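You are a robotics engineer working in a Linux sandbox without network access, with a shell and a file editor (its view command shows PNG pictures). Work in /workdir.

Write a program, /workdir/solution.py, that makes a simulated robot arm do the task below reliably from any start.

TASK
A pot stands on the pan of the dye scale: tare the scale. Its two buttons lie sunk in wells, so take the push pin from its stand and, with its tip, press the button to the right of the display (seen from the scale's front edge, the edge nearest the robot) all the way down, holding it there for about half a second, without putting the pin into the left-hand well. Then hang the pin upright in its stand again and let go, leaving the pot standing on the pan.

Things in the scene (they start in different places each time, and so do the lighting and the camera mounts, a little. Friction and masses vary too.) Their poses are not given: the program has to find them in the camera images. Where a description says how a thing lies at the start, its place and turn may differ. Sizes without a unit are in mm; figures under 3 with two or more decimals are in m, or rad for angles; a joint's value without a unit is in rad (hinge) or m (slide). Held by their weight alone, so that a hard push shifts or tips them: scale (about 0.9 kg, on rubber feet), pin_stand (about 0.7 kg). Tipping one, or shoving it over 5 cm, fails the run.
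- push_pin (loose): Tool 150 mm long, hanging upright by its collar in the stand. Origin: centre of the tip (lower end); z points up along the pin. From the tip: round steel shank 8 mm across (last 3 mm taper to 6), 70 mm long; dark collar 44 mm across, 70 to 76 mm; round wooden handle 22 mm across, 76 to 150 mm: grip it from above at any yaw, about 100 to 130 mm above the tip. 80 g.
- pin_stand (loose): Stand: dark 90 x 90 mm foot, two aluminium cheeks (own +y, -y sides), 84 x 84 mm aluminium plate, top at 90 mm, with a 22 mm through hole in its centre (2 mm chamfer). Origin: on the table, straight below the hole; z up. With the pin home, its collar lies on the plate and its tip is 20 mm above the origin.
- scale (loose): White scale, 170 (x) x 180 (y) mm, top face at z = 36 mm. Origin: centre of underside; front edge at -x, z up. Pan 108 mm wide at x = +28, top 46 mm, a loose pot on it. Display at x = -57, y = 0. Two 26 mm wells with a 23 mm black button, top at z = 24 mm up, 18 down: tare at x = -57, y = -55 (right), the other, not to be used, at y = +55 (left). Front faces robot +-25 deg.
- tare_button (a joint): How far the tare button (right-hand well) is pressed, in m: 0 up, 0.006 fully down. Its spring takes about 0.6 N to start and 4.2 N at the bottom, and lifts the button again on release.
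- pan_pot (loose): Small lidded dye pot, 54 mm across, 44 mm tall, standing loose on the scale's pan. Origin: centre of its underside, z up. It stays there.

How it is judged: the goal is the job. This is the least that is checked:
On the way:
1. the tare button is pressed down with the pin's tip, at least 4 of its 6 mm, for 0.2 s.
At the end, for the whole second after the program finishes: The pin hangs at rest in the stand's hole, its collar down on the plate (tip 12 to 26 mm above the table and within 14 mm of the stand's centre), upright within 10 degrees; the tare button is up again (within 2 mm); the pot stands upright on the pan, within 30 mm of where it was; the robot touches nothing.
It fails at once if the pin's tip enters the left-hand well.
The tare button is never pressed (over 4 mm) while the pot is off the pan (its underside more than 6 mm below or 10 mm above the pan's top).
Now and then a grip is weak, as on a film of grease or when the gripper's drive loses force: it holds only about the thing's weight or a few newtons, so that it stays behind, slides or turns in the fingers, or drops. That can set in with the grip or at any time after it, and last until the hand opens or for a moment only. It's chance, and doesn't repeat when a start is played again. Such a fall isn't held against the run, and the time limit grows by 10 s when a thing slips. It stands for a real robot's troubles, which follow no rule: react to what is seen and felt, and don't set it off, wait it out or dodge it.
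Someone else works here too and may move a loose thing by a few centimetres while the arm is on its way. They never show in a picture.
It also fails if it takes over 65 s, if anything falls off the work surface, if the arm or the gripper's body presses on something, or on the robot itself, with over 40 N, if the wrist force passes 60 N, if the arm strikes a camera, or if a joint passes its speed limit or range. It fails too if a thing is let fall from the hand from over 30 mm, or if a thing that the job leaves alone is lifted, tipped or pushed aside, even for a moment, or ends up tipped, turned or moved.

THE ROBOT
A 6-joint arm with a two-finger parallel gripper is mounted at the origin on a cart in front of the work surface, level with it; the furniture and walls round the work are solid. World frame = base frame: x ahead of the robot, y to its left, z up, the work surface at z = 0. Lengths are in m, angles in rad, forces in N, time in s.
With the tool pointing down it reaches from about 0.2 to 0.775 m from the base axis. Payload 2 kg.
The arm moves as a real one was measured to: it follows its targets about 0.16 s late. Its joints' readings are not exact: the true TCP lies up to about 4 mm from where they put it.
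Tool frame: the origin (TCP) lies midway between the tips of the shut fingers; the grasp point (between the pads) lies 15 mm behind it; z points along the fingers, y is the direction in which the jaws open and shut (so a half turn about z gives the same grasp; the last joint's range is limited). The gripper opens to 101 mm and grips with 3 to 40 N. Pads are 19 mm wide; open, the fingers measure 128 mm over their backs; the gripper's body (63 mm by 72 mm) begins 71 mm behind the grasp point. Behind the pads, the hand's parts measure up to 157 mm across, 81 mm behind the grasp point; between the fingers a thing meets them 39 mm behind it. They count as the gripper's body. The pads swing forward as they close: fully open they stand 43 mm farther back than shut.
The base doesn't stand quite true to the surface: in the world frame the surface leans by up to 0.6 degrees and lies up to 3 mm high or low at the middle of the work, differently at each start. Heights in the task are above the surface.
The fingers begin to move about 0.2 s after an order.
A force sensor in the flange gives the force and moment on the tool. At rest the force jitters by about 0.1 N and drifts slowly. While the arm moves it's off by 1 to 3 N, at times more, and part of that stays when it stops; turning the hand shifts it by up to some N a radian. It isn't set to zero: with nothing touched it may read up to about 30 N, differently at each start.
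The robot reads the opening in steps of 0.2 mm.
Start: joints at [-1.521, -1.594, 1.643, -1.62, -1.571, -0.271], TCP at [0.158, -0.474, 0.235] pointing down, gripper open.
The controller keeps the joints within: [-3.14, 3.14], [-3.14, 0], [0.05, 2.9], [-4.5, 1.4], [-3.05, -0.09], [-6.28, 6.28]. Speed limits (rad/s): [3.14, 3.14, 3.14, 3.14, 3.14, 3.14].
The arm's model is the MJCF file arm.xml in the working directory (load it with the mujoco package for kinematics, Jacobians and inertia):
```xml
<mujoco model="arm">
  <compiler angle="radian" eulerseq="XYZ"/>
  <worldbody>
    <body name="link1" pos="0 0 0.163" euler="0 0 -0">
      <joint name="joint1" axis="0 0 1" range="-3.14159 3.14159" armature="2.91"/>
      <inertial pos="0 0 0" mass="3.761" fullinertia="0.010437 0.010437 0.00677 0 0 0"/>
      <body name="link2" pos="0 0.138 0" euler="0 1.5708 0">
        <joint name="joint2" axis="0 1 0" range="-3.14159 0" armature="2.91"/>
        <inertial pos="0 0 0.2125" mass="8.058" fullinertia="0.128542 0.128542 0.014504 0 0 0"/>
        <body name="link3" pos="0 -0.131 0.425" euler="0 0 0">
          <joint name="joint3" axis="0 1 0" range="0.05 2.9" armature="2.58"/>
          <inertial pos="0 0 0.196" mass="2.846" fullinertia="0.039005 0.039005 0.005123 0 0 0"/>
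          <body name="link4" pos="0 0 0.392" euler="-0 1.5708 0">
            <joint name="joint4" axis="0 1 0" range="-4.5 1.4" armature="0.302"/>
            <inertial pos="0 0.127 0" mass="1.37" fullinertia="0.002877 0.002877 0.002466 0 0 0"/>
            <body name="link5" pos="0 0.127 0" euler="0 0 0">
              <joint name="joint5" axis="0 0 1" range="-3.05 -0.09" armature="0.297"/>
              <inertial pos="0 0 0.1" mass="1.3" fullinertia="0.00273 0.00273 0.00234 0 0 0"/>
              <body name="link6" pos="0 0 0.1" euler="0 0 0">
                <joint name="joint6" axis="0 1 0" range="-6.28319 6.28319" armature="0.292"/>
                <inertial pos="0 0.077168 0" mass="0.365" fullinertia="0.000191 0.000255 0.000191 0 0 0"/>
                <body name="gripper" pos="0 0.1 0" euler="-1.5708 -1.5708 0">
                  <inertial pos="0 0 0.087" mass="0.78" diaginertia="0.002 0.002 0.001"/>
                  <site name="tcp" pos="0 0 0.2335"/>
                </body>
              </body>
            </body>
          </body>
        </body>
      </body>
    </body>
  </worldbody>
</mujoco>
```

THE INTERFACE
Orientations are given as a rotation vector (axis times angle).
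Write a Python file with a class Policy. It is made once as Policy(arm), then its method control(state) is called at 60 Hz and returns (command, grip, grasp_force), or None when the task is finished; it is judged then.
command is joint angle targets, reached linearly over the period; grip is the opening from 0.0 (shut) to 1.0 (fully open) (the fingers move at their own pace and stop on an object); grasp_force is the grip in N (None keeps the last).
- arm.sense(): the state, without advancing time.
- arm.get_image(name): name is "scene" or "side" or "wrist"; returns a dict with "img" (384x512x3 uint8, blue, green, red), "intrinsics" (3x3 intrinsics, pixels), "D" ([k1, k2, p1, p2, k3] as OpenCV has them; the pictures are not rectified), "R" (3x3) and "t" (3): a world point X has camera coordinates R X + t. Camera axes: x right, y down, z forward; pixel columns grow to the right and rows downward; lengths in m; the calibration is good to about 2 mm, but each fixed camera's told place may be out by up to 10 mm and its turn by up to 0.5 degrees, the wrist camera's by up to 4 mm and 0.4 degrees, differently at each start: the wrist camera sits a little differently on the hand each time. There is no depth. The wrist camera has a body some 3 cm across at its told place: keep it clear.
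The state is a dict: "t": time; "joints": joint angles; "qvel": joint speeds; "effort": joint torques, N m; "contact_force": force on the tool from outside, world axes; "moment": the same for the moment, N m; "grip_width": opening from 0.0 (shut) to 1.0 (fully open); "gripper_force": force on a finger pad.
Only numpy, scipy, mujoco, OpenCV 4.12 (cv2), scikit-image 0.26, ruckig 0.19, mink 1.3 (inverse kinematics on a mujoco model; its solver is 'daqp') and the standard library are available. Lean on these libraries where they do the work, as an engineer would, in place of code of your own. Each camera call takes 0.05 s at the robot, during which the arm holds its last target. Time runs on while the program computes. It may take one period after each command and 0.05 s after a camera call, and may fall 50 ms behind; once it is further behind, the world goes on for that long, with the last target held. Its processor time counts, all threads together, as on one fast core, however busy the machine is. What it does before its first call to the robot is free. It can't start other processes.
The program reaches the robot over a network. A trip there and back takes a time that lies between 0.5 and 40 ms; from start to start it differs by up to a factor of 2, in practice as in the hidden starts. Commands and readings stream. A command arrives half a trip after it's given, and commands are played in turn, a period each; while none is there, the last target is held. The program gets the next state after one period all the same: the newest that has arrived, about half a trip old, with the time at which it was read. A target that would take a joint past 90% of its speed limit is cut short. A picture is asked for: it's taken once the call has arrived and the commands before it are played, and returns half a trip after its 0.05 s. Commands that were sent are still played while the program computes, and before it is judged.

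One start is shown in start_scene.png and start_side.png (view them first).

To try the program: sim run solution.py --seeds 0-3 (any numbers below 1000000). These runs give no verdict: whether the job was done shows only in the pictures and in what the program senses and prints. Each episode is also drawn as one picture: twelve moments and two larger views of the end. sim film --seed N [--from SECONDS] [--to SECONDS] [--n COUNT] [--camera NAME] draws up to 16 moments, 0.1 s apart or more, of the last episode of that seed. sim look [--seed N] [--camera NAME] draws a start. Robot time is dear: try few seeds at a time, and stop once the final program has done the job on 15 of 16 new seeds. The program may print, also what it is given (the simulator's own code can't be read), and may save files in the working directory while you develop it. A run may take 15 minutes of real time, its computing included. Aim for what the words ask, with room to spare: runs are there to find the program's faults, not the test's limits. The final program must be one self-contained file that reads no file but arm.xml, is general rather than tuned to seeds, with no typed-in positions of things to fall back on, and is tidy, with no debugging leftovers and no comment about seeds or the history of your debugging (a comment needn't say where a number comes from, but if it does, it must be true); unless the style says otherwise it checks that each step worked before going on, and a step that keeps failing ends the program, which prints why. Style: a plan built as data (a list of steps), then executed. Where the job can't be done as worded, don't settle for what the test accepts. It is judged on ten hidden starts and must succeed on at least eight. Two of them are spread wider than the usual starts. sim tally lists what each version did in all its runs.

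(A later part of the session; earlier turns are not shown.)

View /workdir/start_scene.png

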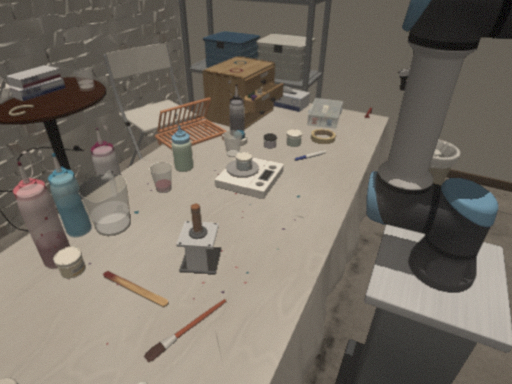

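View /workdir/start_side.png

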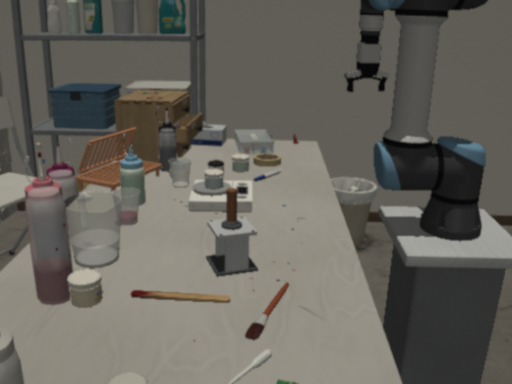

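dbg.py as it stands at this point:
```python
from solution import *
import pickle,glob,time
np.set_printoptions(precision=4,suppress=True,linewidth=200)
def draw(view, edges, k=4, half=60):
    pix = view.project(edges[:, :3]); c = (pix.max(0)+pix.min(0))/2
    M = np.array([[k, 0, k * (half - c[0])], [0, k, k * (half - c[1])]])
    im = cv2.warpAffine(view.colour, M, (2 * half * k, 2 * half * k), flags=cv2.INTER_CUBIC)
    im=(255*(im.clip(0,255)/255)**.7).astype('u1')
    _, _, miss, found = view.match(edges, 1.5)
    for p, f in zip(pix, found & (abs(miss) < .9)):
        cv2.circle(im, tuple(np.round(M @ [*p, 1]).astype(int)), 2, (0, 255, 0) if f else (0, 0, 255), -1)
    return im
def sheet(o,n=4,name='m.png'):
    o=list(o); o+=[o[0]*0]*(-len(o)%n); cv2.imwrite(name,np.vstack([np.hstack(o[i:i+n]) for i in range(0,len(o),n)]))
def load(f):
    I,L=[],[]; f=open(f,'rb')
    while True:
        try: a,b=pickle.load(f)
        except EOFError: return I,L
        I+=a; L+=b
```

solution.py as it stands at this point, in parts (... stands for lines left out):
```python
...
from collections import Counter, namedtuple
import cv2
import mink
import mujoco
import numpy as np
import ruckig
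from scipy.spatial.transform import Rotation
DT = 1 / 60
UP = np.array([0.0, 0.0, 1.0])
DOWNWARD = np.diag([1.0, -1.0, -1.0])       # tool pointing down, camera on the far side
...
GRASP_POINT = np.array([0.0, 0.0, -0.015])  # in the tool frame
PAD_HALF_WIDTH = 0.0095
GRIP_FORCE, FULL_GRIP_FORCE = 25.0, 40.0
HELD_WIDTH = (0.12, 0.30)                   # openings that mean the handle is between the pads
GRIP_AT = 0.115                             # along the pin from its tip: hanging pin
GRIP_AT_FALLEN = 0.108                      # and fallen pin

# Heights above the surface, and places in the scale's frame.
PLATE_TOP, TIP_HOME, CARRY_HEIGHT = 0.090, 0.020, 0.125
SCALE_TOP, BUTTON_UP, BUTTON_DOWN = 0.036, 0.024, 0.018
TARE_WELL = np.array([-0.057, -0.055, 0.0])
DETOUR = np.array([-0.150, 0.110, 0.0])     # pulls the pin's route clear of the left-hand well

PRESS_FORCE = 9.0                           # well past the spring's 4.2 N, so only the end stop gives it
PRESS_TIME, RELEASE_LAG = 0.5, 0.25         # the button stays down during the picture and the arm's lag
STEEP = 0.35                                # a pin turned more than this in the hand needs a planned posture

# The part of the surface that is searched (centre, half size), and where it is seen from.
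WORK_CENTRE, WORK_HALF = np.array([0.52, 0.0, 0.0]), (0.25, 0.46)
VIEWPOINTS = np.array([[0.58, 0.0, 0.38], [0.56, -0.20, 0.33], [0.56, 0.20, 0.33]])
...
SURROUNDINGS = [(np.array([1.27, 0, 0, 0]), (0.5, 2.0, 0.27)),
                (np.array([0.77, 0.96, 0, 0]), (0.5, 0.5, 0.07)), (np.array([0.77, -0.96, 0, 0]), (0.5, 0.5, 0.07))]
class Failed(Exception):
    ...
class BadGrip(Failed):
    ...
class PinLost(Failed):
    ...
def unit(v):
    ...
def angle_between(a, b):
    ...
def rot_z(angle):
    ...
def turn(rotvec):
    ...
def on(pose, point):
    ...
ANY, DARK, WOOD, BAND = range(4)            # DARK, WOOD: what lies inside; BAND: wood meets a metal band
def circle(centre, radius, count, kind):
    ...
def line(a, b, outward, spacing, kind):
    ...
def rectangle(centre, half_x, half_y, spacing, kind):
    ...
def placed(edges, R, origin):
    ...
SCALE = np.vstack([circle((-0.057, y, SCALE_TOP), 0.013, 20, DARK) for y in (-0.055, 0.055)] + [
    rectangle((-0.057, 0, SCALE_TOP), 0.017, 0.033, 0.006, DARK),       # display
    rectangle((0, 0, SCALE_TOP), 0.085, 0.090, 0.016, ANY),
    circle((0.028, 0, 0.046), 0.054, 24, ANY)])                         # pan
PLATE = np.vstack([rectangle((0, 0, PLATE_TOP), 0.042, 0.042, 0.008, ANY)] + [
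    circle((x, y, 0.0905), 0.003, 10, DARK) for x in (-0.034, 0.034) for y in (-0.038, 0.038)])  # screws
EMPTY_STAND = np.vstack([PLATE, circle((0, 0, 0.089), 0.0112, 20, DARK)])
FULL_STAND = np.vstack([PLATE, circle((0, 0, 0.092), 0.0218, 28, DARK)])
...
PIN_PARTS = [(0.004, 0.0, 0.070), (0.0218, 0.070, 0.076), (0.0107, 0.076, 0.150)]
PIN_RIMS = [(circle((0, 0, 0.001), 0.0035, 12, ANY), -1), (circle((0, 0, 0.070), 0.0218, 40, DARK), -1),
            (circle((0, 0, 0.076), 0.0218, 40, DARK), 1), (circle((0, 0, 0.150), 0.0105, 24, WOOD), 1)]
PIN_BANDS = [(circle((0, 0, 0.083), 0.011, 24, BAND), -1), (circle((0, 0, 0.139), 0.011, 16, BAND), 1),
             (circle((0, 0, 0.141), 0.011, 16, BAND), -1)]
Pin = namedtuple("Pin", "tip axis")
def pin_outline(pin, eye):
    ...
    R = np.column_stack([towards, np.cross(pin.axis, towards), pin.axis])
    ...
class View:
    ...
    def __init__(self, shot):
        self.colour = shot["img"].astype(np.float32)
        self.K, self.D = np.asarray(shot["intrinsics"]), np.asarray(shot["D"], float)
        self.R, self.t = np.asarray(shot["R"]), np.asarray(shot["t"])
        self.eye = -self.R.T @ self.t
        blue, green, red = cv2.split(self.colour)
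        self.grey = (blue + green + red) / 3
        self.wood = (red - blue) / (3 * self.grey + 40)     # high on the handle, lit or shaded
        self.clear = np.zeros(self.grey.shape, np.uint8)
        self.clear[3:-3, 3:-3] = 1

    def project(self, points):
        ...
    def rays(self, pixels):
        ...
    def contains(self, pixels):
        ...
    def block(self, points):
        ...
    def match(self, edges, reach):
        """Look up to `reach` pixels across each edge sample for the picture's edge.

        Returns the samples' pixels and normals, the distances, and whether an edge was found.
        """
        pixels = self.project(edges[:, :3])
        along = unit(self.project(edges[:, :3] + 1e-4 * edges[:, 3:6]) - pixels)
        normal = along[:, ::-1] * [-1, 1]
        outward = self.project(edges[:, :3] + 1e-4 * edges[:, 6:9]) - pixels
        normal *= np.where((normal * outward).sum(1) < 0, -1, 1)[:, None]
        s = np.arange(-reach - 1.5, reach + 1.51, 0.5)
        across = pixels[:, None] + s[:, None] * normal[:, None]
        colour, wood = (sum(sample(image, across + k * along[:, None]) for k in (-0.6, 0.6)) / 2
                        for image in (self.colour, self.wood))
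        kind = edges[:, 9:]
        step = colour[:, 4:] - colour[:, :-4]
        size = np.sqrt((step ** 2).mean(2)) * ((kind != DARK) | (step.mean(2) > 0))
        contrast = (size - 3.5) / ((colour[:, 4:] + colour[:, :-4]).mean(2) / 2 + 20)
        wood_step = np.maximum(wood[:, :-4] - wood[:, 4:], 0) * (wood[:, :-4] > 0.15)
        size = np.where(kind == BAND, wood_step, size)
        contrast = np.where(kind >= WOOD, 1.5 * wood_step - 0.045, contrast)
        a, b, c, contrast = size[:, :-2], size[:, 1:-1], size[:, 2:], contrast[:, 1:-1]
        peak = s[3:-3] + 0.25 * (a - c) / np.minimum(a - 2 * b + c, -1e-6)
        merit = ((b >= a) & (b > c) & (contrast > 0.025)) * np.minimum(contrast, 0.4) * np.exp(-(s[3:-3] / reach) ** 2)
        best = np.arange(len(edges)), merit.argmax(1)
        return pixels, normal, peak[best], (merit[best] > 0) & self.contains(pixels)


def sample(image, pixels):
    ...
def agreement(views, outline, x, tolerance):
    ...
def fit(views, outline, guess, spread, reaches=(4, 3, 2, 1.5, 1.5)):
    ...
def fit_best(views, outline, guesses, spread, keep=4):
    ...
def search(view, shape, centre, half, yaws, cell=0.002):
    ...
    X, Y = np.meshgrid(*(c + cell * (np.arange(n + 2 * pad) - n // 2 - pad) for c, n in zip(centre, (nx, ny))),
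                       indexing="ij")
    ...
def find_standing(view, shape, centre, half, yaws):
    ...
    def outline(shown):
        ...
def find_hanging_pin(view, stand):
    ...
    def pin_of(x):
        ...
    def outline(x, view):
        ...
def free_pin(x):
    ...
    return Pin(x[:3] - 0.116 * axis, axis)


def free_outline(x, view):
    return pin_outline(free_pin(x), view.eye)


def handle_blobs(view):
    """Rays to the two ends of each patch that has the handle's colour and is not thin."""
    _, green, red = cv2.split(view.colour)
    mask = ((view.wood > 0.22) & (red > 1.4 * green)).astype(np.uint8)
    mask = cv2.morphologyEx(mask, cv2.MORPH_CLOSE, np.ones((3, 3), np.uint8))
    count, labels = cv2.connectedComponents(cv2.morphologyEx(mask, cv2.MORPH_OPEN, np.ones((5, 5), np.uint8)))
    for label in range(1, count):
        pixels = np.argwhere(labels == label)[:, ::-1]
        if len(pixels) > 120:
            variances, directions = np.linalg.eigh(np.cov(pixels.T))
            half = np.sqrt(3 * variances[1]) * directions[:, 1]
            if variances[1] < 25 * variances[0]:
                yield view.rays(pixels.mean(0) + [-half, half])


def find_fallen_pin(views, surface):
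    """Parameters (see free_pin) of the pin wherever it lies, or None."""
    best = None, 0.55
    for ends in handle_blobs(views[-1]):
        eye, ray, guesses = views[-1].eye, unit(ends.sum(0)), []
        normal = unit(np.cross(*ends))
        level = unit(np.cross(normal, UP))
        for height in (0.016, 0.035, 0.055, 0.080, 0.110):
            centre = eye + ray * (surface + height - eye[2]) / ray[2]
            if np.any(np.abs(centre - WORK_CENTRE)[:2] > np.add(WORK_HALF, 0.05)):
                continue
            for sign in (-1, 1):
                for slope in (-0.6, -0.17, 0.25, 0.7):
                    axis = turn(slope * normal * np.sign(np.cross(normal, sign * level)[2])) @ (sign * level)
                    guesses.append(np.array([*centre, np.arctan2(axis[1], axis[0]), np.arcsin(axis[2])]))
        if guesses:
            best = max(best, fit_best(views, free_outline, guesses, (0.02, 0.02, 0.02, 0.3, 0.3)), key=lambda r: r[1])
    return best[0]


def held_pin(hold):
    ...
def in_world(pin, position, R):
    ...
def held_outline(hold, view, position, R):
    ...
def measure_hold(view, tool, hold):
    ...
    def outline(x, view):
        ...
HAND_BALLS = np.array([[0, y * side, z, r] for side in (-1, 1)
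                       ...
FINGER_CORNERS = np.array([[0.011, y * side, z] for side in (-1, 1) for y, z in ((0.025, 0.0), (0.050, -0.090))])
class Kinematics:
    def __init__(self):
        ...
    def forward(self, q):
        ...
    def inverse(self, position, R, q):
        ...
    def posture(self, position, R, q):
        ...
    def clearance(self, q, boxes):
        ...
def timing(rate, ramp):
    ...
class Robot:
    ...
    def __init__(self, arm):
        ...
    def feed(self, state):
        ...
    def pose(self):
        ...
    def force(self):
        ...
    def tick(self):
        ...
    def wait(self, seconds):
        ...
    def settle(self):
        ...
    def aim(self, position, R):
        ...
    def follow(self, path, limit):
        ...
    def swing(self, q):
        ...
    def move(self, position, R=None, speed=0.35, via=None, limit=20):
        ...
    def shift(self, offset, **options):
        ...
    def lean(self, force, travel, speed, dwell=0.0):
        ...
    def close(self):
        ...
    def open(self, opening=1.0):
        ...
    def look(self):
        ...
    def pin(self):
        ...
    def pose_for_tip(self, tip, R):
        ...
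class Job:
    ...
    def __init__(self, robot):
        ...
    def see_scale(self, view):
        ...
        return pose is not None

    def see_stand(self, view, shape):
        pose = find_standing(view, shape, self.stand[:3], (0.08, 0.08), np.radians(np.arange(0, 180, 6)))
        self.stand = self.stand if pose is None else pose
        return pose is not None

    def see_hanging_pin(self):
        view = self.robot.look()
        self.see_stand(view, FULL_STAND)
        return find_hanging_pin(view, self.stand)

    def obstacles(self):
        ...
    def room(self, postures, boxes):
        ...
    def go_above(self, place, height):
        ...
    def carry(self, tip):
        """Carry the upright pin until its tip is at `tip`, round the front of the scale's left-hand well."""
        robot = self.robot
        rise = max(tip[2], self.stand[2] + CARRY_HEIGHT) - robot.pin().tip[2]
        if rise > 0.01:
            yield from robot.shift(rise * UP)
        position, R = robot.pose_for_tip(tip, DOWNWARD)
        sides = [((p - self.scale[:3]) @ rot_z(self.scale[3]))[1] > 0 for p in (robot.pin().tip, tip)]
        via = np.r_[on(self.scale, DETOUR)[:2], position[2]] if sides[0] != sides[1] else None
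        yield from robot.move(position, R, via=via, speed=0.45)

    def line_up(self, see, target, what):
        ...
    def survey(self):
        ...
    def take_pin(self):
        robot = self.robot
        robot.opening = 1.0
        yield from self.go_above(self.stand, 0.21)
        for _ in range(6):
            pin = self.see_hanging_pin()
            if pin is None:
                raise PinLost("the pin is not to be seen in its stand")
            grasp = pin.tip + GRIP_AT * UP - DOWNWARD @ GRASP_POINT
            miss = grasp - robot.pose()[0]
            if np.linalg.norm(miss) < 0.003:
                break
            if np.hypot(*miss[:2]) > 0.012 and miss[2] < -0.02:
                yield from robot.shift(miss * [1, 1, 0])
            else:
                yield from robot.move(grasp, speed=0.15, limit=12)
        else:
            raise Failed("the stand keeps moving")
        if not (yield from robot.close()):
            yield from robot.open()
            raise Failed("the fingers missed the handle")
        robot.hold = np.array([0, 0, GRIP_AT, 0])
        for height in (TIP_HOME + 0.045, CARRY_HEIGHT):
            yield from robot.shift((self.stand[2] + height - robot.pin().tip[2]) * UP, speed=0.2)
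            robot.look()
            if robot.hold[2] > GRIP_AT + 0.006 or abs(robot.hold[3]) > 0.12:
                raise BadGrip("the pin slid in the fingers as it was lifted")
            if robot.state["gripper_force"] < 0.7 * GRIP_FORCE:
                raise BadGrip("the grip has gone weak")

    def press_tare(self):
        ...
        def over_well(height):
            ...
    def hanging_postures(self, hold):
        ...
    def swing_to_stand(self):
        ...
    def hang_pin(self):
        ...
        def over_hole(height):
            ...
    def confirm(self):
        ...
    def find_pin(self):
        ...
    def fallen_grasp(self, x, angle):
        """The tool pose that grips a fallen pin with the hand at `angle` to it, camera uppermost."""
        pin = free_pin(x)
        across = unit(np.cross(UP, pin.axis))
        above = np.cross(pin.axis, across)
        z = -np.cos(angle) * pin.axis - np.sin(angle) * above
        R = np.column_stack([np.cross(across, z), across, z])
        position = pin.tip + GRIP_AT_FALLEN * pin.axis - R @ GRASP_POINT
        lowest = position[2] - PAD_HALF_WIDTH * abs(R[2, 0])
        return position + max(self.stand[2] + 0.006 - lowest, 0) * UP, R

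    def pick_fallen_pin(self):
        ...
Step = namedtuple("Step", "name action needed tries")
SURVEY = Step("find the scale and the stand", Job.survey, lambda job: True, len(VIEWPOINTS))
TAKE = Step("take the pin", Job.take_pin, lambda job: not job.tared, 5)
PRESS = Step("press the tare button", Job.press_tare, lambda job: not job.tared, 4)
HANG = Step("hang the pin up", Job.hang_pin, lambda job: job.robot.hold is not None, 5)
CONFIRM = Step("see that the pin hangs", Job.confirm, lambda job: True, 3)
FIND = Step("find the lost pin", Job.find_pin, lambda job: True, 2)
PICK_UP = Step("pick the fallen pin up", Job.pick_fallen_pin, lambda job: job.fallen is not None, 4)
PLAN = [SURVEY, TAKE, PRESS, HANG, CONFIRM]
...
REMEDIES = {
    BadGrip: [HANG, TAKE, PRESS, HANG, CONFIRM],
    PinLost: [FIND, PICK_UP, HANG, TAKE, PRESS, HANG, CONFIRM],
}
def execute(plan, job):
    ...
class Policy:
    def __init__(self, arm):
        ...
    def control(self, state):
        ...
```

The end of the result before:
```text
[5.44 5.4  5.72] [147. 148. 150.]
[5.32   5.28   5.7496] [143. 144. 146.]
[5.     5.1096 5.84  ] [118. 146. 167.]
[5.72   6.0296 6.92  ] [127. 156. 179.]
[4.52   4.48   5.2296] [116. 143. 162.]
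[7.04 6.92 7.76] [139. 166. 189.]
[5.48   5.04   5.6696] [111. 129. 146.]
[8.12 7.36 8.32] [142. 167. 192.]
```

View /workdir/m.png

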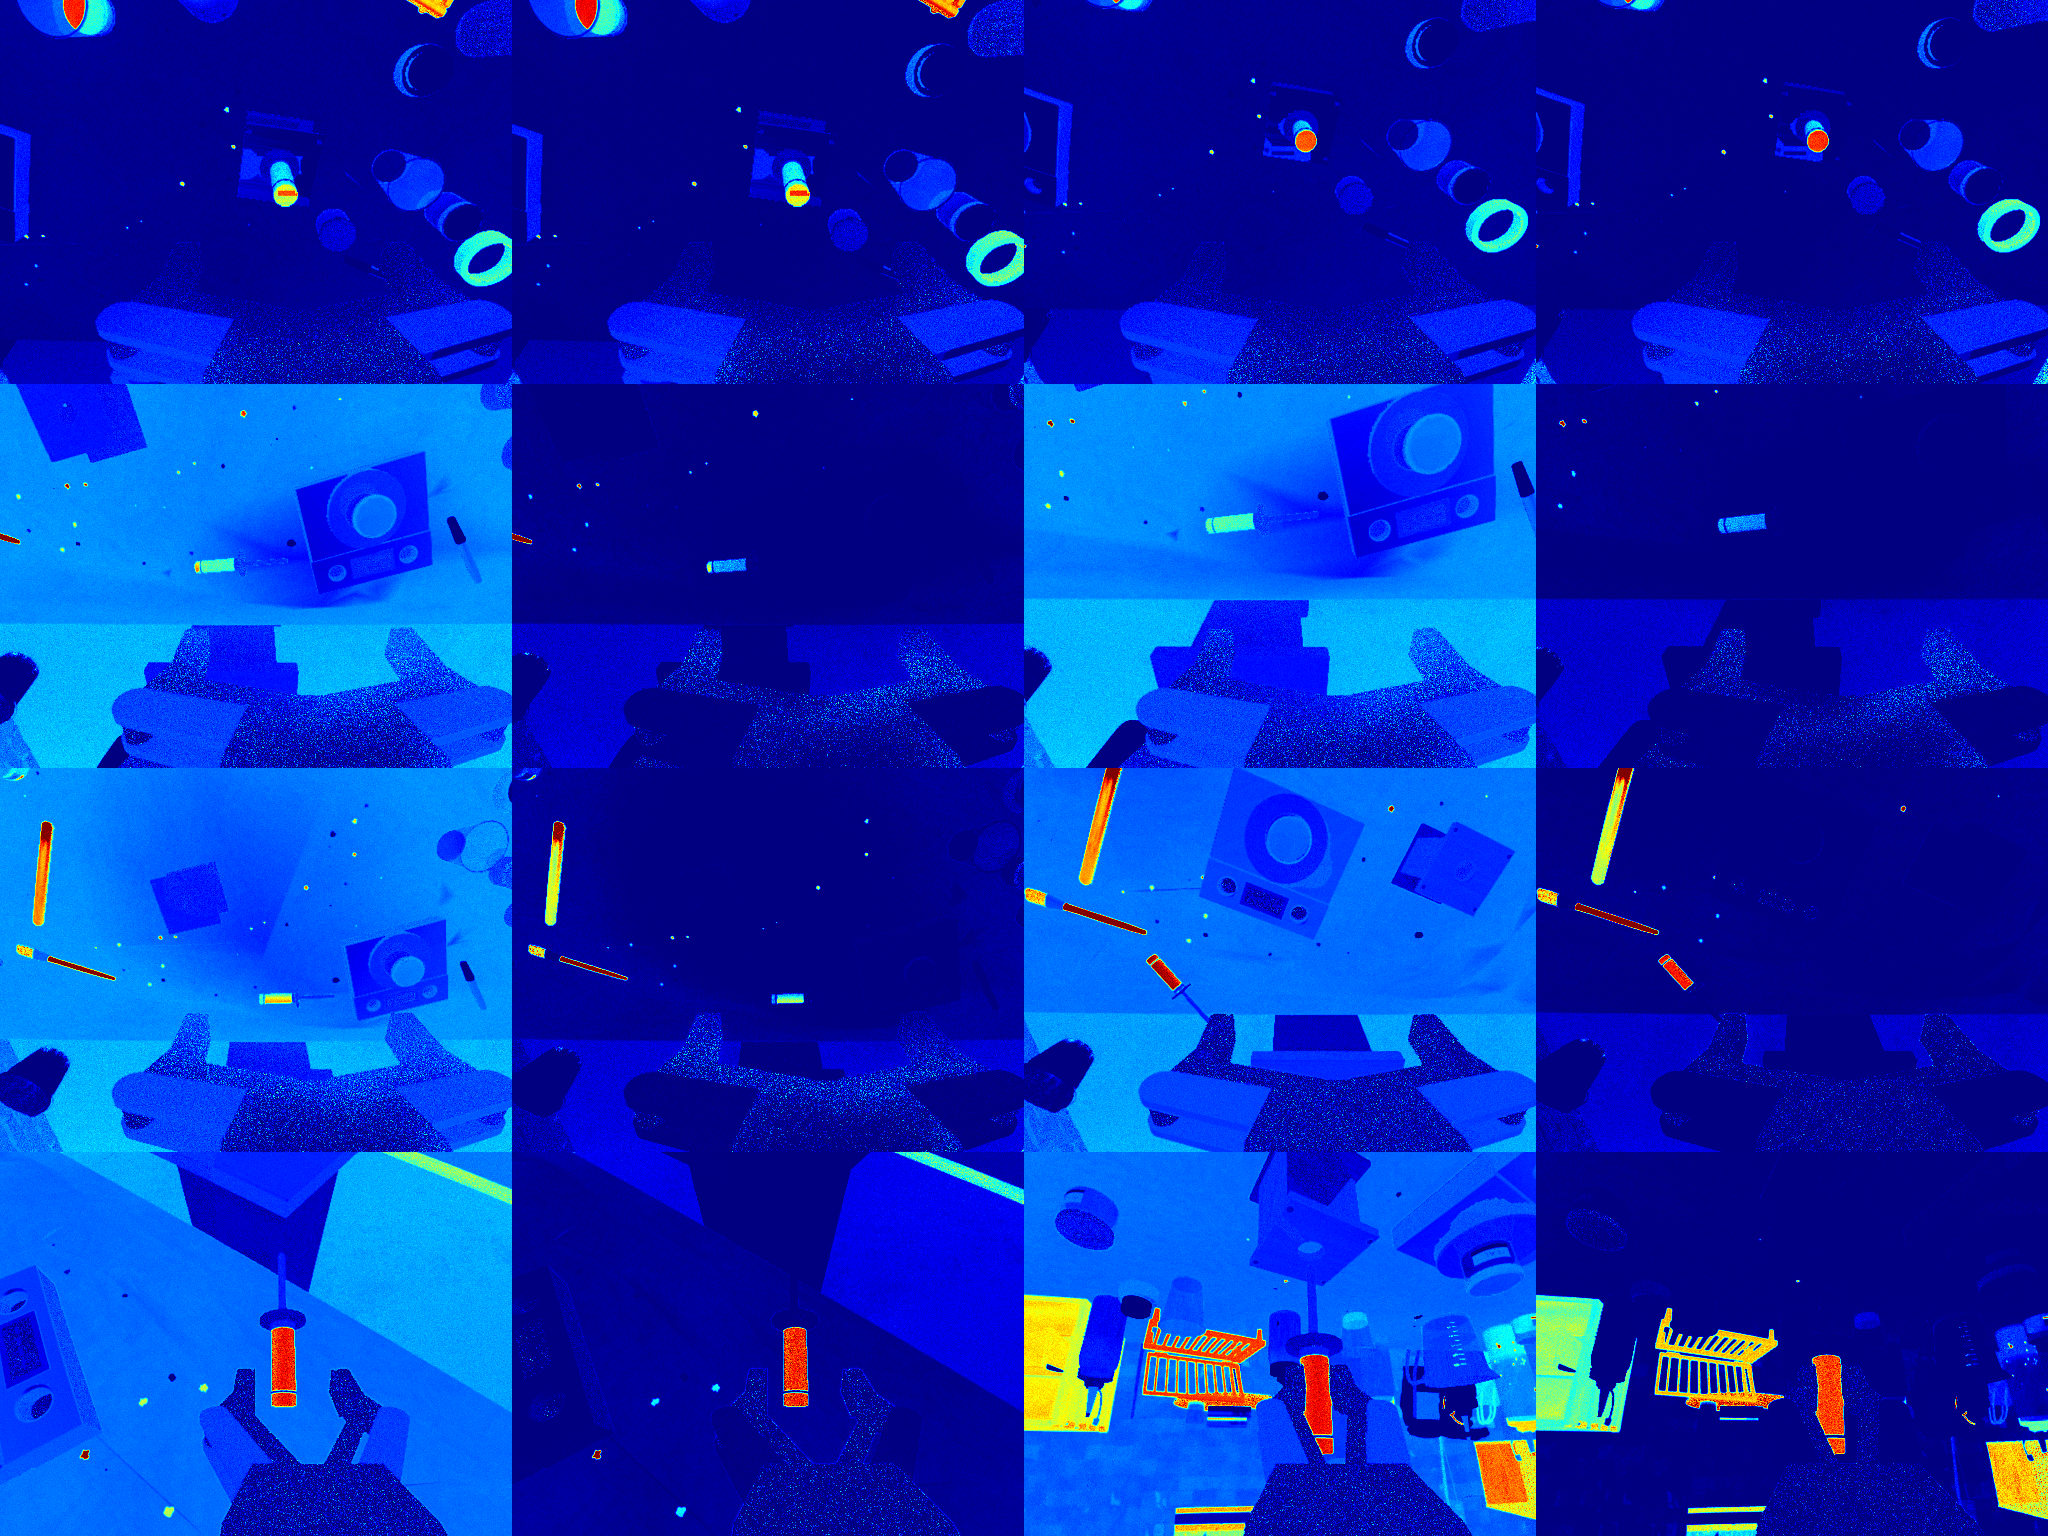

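```bash
cd /workdir; cat > ed.py <<'E'
s=open('solution.py').read()
def rep(a,b):
    global s
    assert s.count(a)==1,(a,s.count(a)); s=s.replace(a,b); open('solution.py','w').write(s)
E
python - <<'E'
from ed import rep
rep('''        blue, green, red = cv2.split(self.colour)
        self.grey = (blue + green + red) / 3
        self.wood = (red - blue) / (3 * self.grey + 40)     # high on the handle, lit or shaded
''','''        self.grey = sum(cv2.split(self.colour)) / 3
        blue, green, red = cv2.split(self.colour / np.median(self.colour[:240:4, ::4], axis=(0, 1)))
        self.wood = (red - blue) / (blue + green + red + 0.25)      # zero on the surface, high on the handle
''')
rep("(wood[:, :-4] > 0.15)","(wood[:, :-4] > 0.04)")
rep("1.5 * wood_step - 0.045","2 * wood_step - 0.025")
rep('''    _, green, red = cv2.split(view.colour)
    mask = ((view.wood > 0.22) & (red > 1.4 * green)).astype(np.uint8)
''','''    mask = (cv2.blur(view.wood, (3, 3)) > level).astype(np.uint8)
''')
rep("def handle_blobs(view):","def handle_blobs(view, level):")
rep("if len(pixels) > 120:","if 100 < len(pixels) < 4000:")
rep("    for ends in handle_blobs(views[-1]):\n","    for ends in (ends for level in (0.06, 0.2) for ends in handle_blobs(views[-1], level)):\n        if best[1] > 0.8:\n            break\n")
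rep('''        lowest = position[2] - PAD_HALF_WIDTH * abs(R[2, 0])
        return position + max(self.stand[2] + 0.006 - lowest, 0) * UP, R
''','''        ground = min(pin.tip[2] + s * pin.axis[2] - r * above[2] for r, *ends in PIN_PARTS for s in ends)
        fingertips = position[2] - PAD_HALF_WIDTH * abs(R[2, 0])
        return position + max(ground + 0.006 - fingertips, 0) * UP, R
''')
rep('''        sides = [((p - self.scale[:3]) @ rot_z(self.scale[3]))[1] > 0 for p in (robot.pin().tip, tip)]
        via = np.r_[on(self.scale, DETOUR)[:2], position[2]] if sides[0] != sides[1] else None
        yield from robot.move(position, R, via=via, speed=0.45)
''','''        a, b = ((p - self.scale[:3]) @ rot_z(self.scale[3]) for p in (robot.pin().tip, tip))
        via = (robot.pose()[0] + position) / 2
        if (a[1] - PASS_POINT[1]) * (b[1] - PASS_POINT[1]) < 0:
            s = (PASS_POINT[1] - a[1]) / (b[1] - a[1])
            bow = (a[0] + s * (b[0] - a[0]) - PASS_POINT[0]) / (2 * s * (1 - s))
            via -= np.clip(bow, 0, 0.2) * rot_z(self.scale[3])[:, 0]
        yield from robot.move(position, R, via=via, speed=0.32)
''')
rep("DETOUR = np.array([-0.150, 0.110, 0.0])     # pulls the pin's route clear of the left-hand well","PASS_POINT = (-0.092, 0.055)                # the pin is carried past the left-hand well here or farther out")
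E
cat > t8.py <<'E'
from dbg import *
import solution
R=[]; fb=solution.fit_best
def spy(*a,**k):
    r=fb(*a,**k); R.append(round(r[1],2)); return r
solution.fit_best=spy
for f in sorted(glob.glob('d/r_*')):
    I,L=load(f); print(f); H=[];P=[];F=[]
    for i,im in enumerate(I[1:22],1):
        v=View(im); R.clear()
        if im['hold'] is not None:
            h=measure_hold(v,im['tcp'],im['hold0']); H.append(None if h is None else round(agreement([v],lambda x,v:held_outline(x,v,*im['tcp']),h,.9),2))
        elif im['who']=='see_hanging_pin':
            p=find_hanging_pin(v,I[min(i+1,len(I)-1)]['stand']); P.append((i,p is not None,float(R[0])))
        elif im['who']=='find_pin':
            t=time.process_time(); x=find_fallen_pin([v],im['stand'][2]); print('   ',i,x,np.array(R),round(time.process_time()-t,2))
    print(' held',np.array(H),'\n hang',P)
E
OMP_NUM_THREADS=1 python t8.py
```

```text
d/r_1799213749530478641.pkl
 held [0.73 0.85 0.88 0.88 0.83 0.87 0.88 0.86 0.87 0.85 0.86 0.87 0.9  0.86 0.85 0.88 0.85 0.86 0.85] 
 hang [(1, True, 0.72), (2, True, 0.67)]
d/r_1799213749618482352.pkl
 held [0.89 0.9  0.9  0.89 0.86 0.9  0.95 0.9  0.91 0.82] 
 hang [(1, True, 0.92), (2, True, 0.91), (13, True, 0.9)]
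d/r_1799213749664995821.pkl
 held [0.82 0.88 0.88 0.85 0.89 0.83 0.83 0.85 0.88 0.83] 
 hang [(1, True, 0.86), (2, True, 0.78), (13, True, 0.93)]
d/r_1799213749684522510.pkl
 held [0.9  0.71 0.85 0.91 0.94 0.9  0.86 0.91 0.91 0.91 0.89 0.84] 
 hang [(1, True, 0.84), (2, True, 0.94), (5, True, 0.74), (6, True, 0.85), (7, True, 0.92), (18, True, 0.87)]
d/r_1799213964876132780.pkl
    7 [ 0.3514  0.2934  0.0046  0.6786 -0.1562] [0.52 0.96] 0.25
    8 [ 0.3532  0.2943  0.0077  0.6497 -0.1473] [0.53 0.89] 0.24
    9 [ 0.3535  0.2933  0.0095  0.641  -0.1851] [0.45 0.99] 0.25
 held [np.float64(0.74) np.float64(0.81) None np.float64(0.72) np.float64(0.87) np.float64(0.9) np.float64(0.92) np.float64(0.72) np.float64(0.79) np.float64(0.8) np.float64(0.88)] 
 hang [(1, True, 0.73), (2, True, 0.72), (6, False, 0.06), (17, True, 0.74), (18, True, 0.72)]
d/r_1799213964956898241.pkl
    10 [ 0.383  -0.0107  0.0098  1.6987 -0.131 ] [0.17 0.93] 0.26
    12 [ 0.3839 -0.0124  0.0135  1.71   -0.151 ] [0.39 0.86] 0.26
    13 [ 0.3846 -0.011   0.0121  1.7025 -0.136 ] [0.96] 0.13
    14 [ 0.386  -0.0123  0.0167  1.7113 -0.1758] [0.3  0.87] 0.25
    16 [ 0.3776 -0.0073  0.005   1.6976 -0.1321] [0.24 0.91] 0.21
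    17 [ 0.3849 -0.0113  0.0133  1.7044 -0.1383] [0.95] 0.12
    18 [ 0.3859 -0.0125  0.0157  1.7185 -0.2159] [0.3  0.85] 0.25
    20 [ 0.3832 -0.0147  0.0115  1.7349 -0.1941] [0.54 0.85] 0.25
    21 [ 0.3844 -0.0108  0.0114  1.7014 -0.129 ] [0.96] 0.13
 held [0.88 0.94 0.91 0.89 0.84 0.92] 
 hang [(1, True, 0.81), (2, True, 0.94), (9, False, 0.06), (11, False, 0.1), (15, False, 0.08), (19, False, 0.05)]
d/r_1799213965038983663.pkl
    3 None [0.4  0.16 0.25 0.2  0.25 0.12 0.21] 0.81
    7 None [0.43 0.17 0.24 0.24 0.17 0.14 0.19 0.18] 0.91
    11 None [0.4  0.17 0.25 0.19 0.13 0.17] 0.74
    15 None [0.45 0.17 0.27 0.19 0.11 0.16 0.19] 0.83
 held [] 
 hang [(1, True, 0.95), (2, True, 0.84), (4, True, 0.96), (5, True, 0.94), (6, True, 0.86), (8, True, 0.94), (9, True, 0.93), (10, True, 0.86), (12, True, 0.94), (13, True, 0.93), (14, True, 0.86), (16, True, 0.91), (17, True, 0.9)]
```

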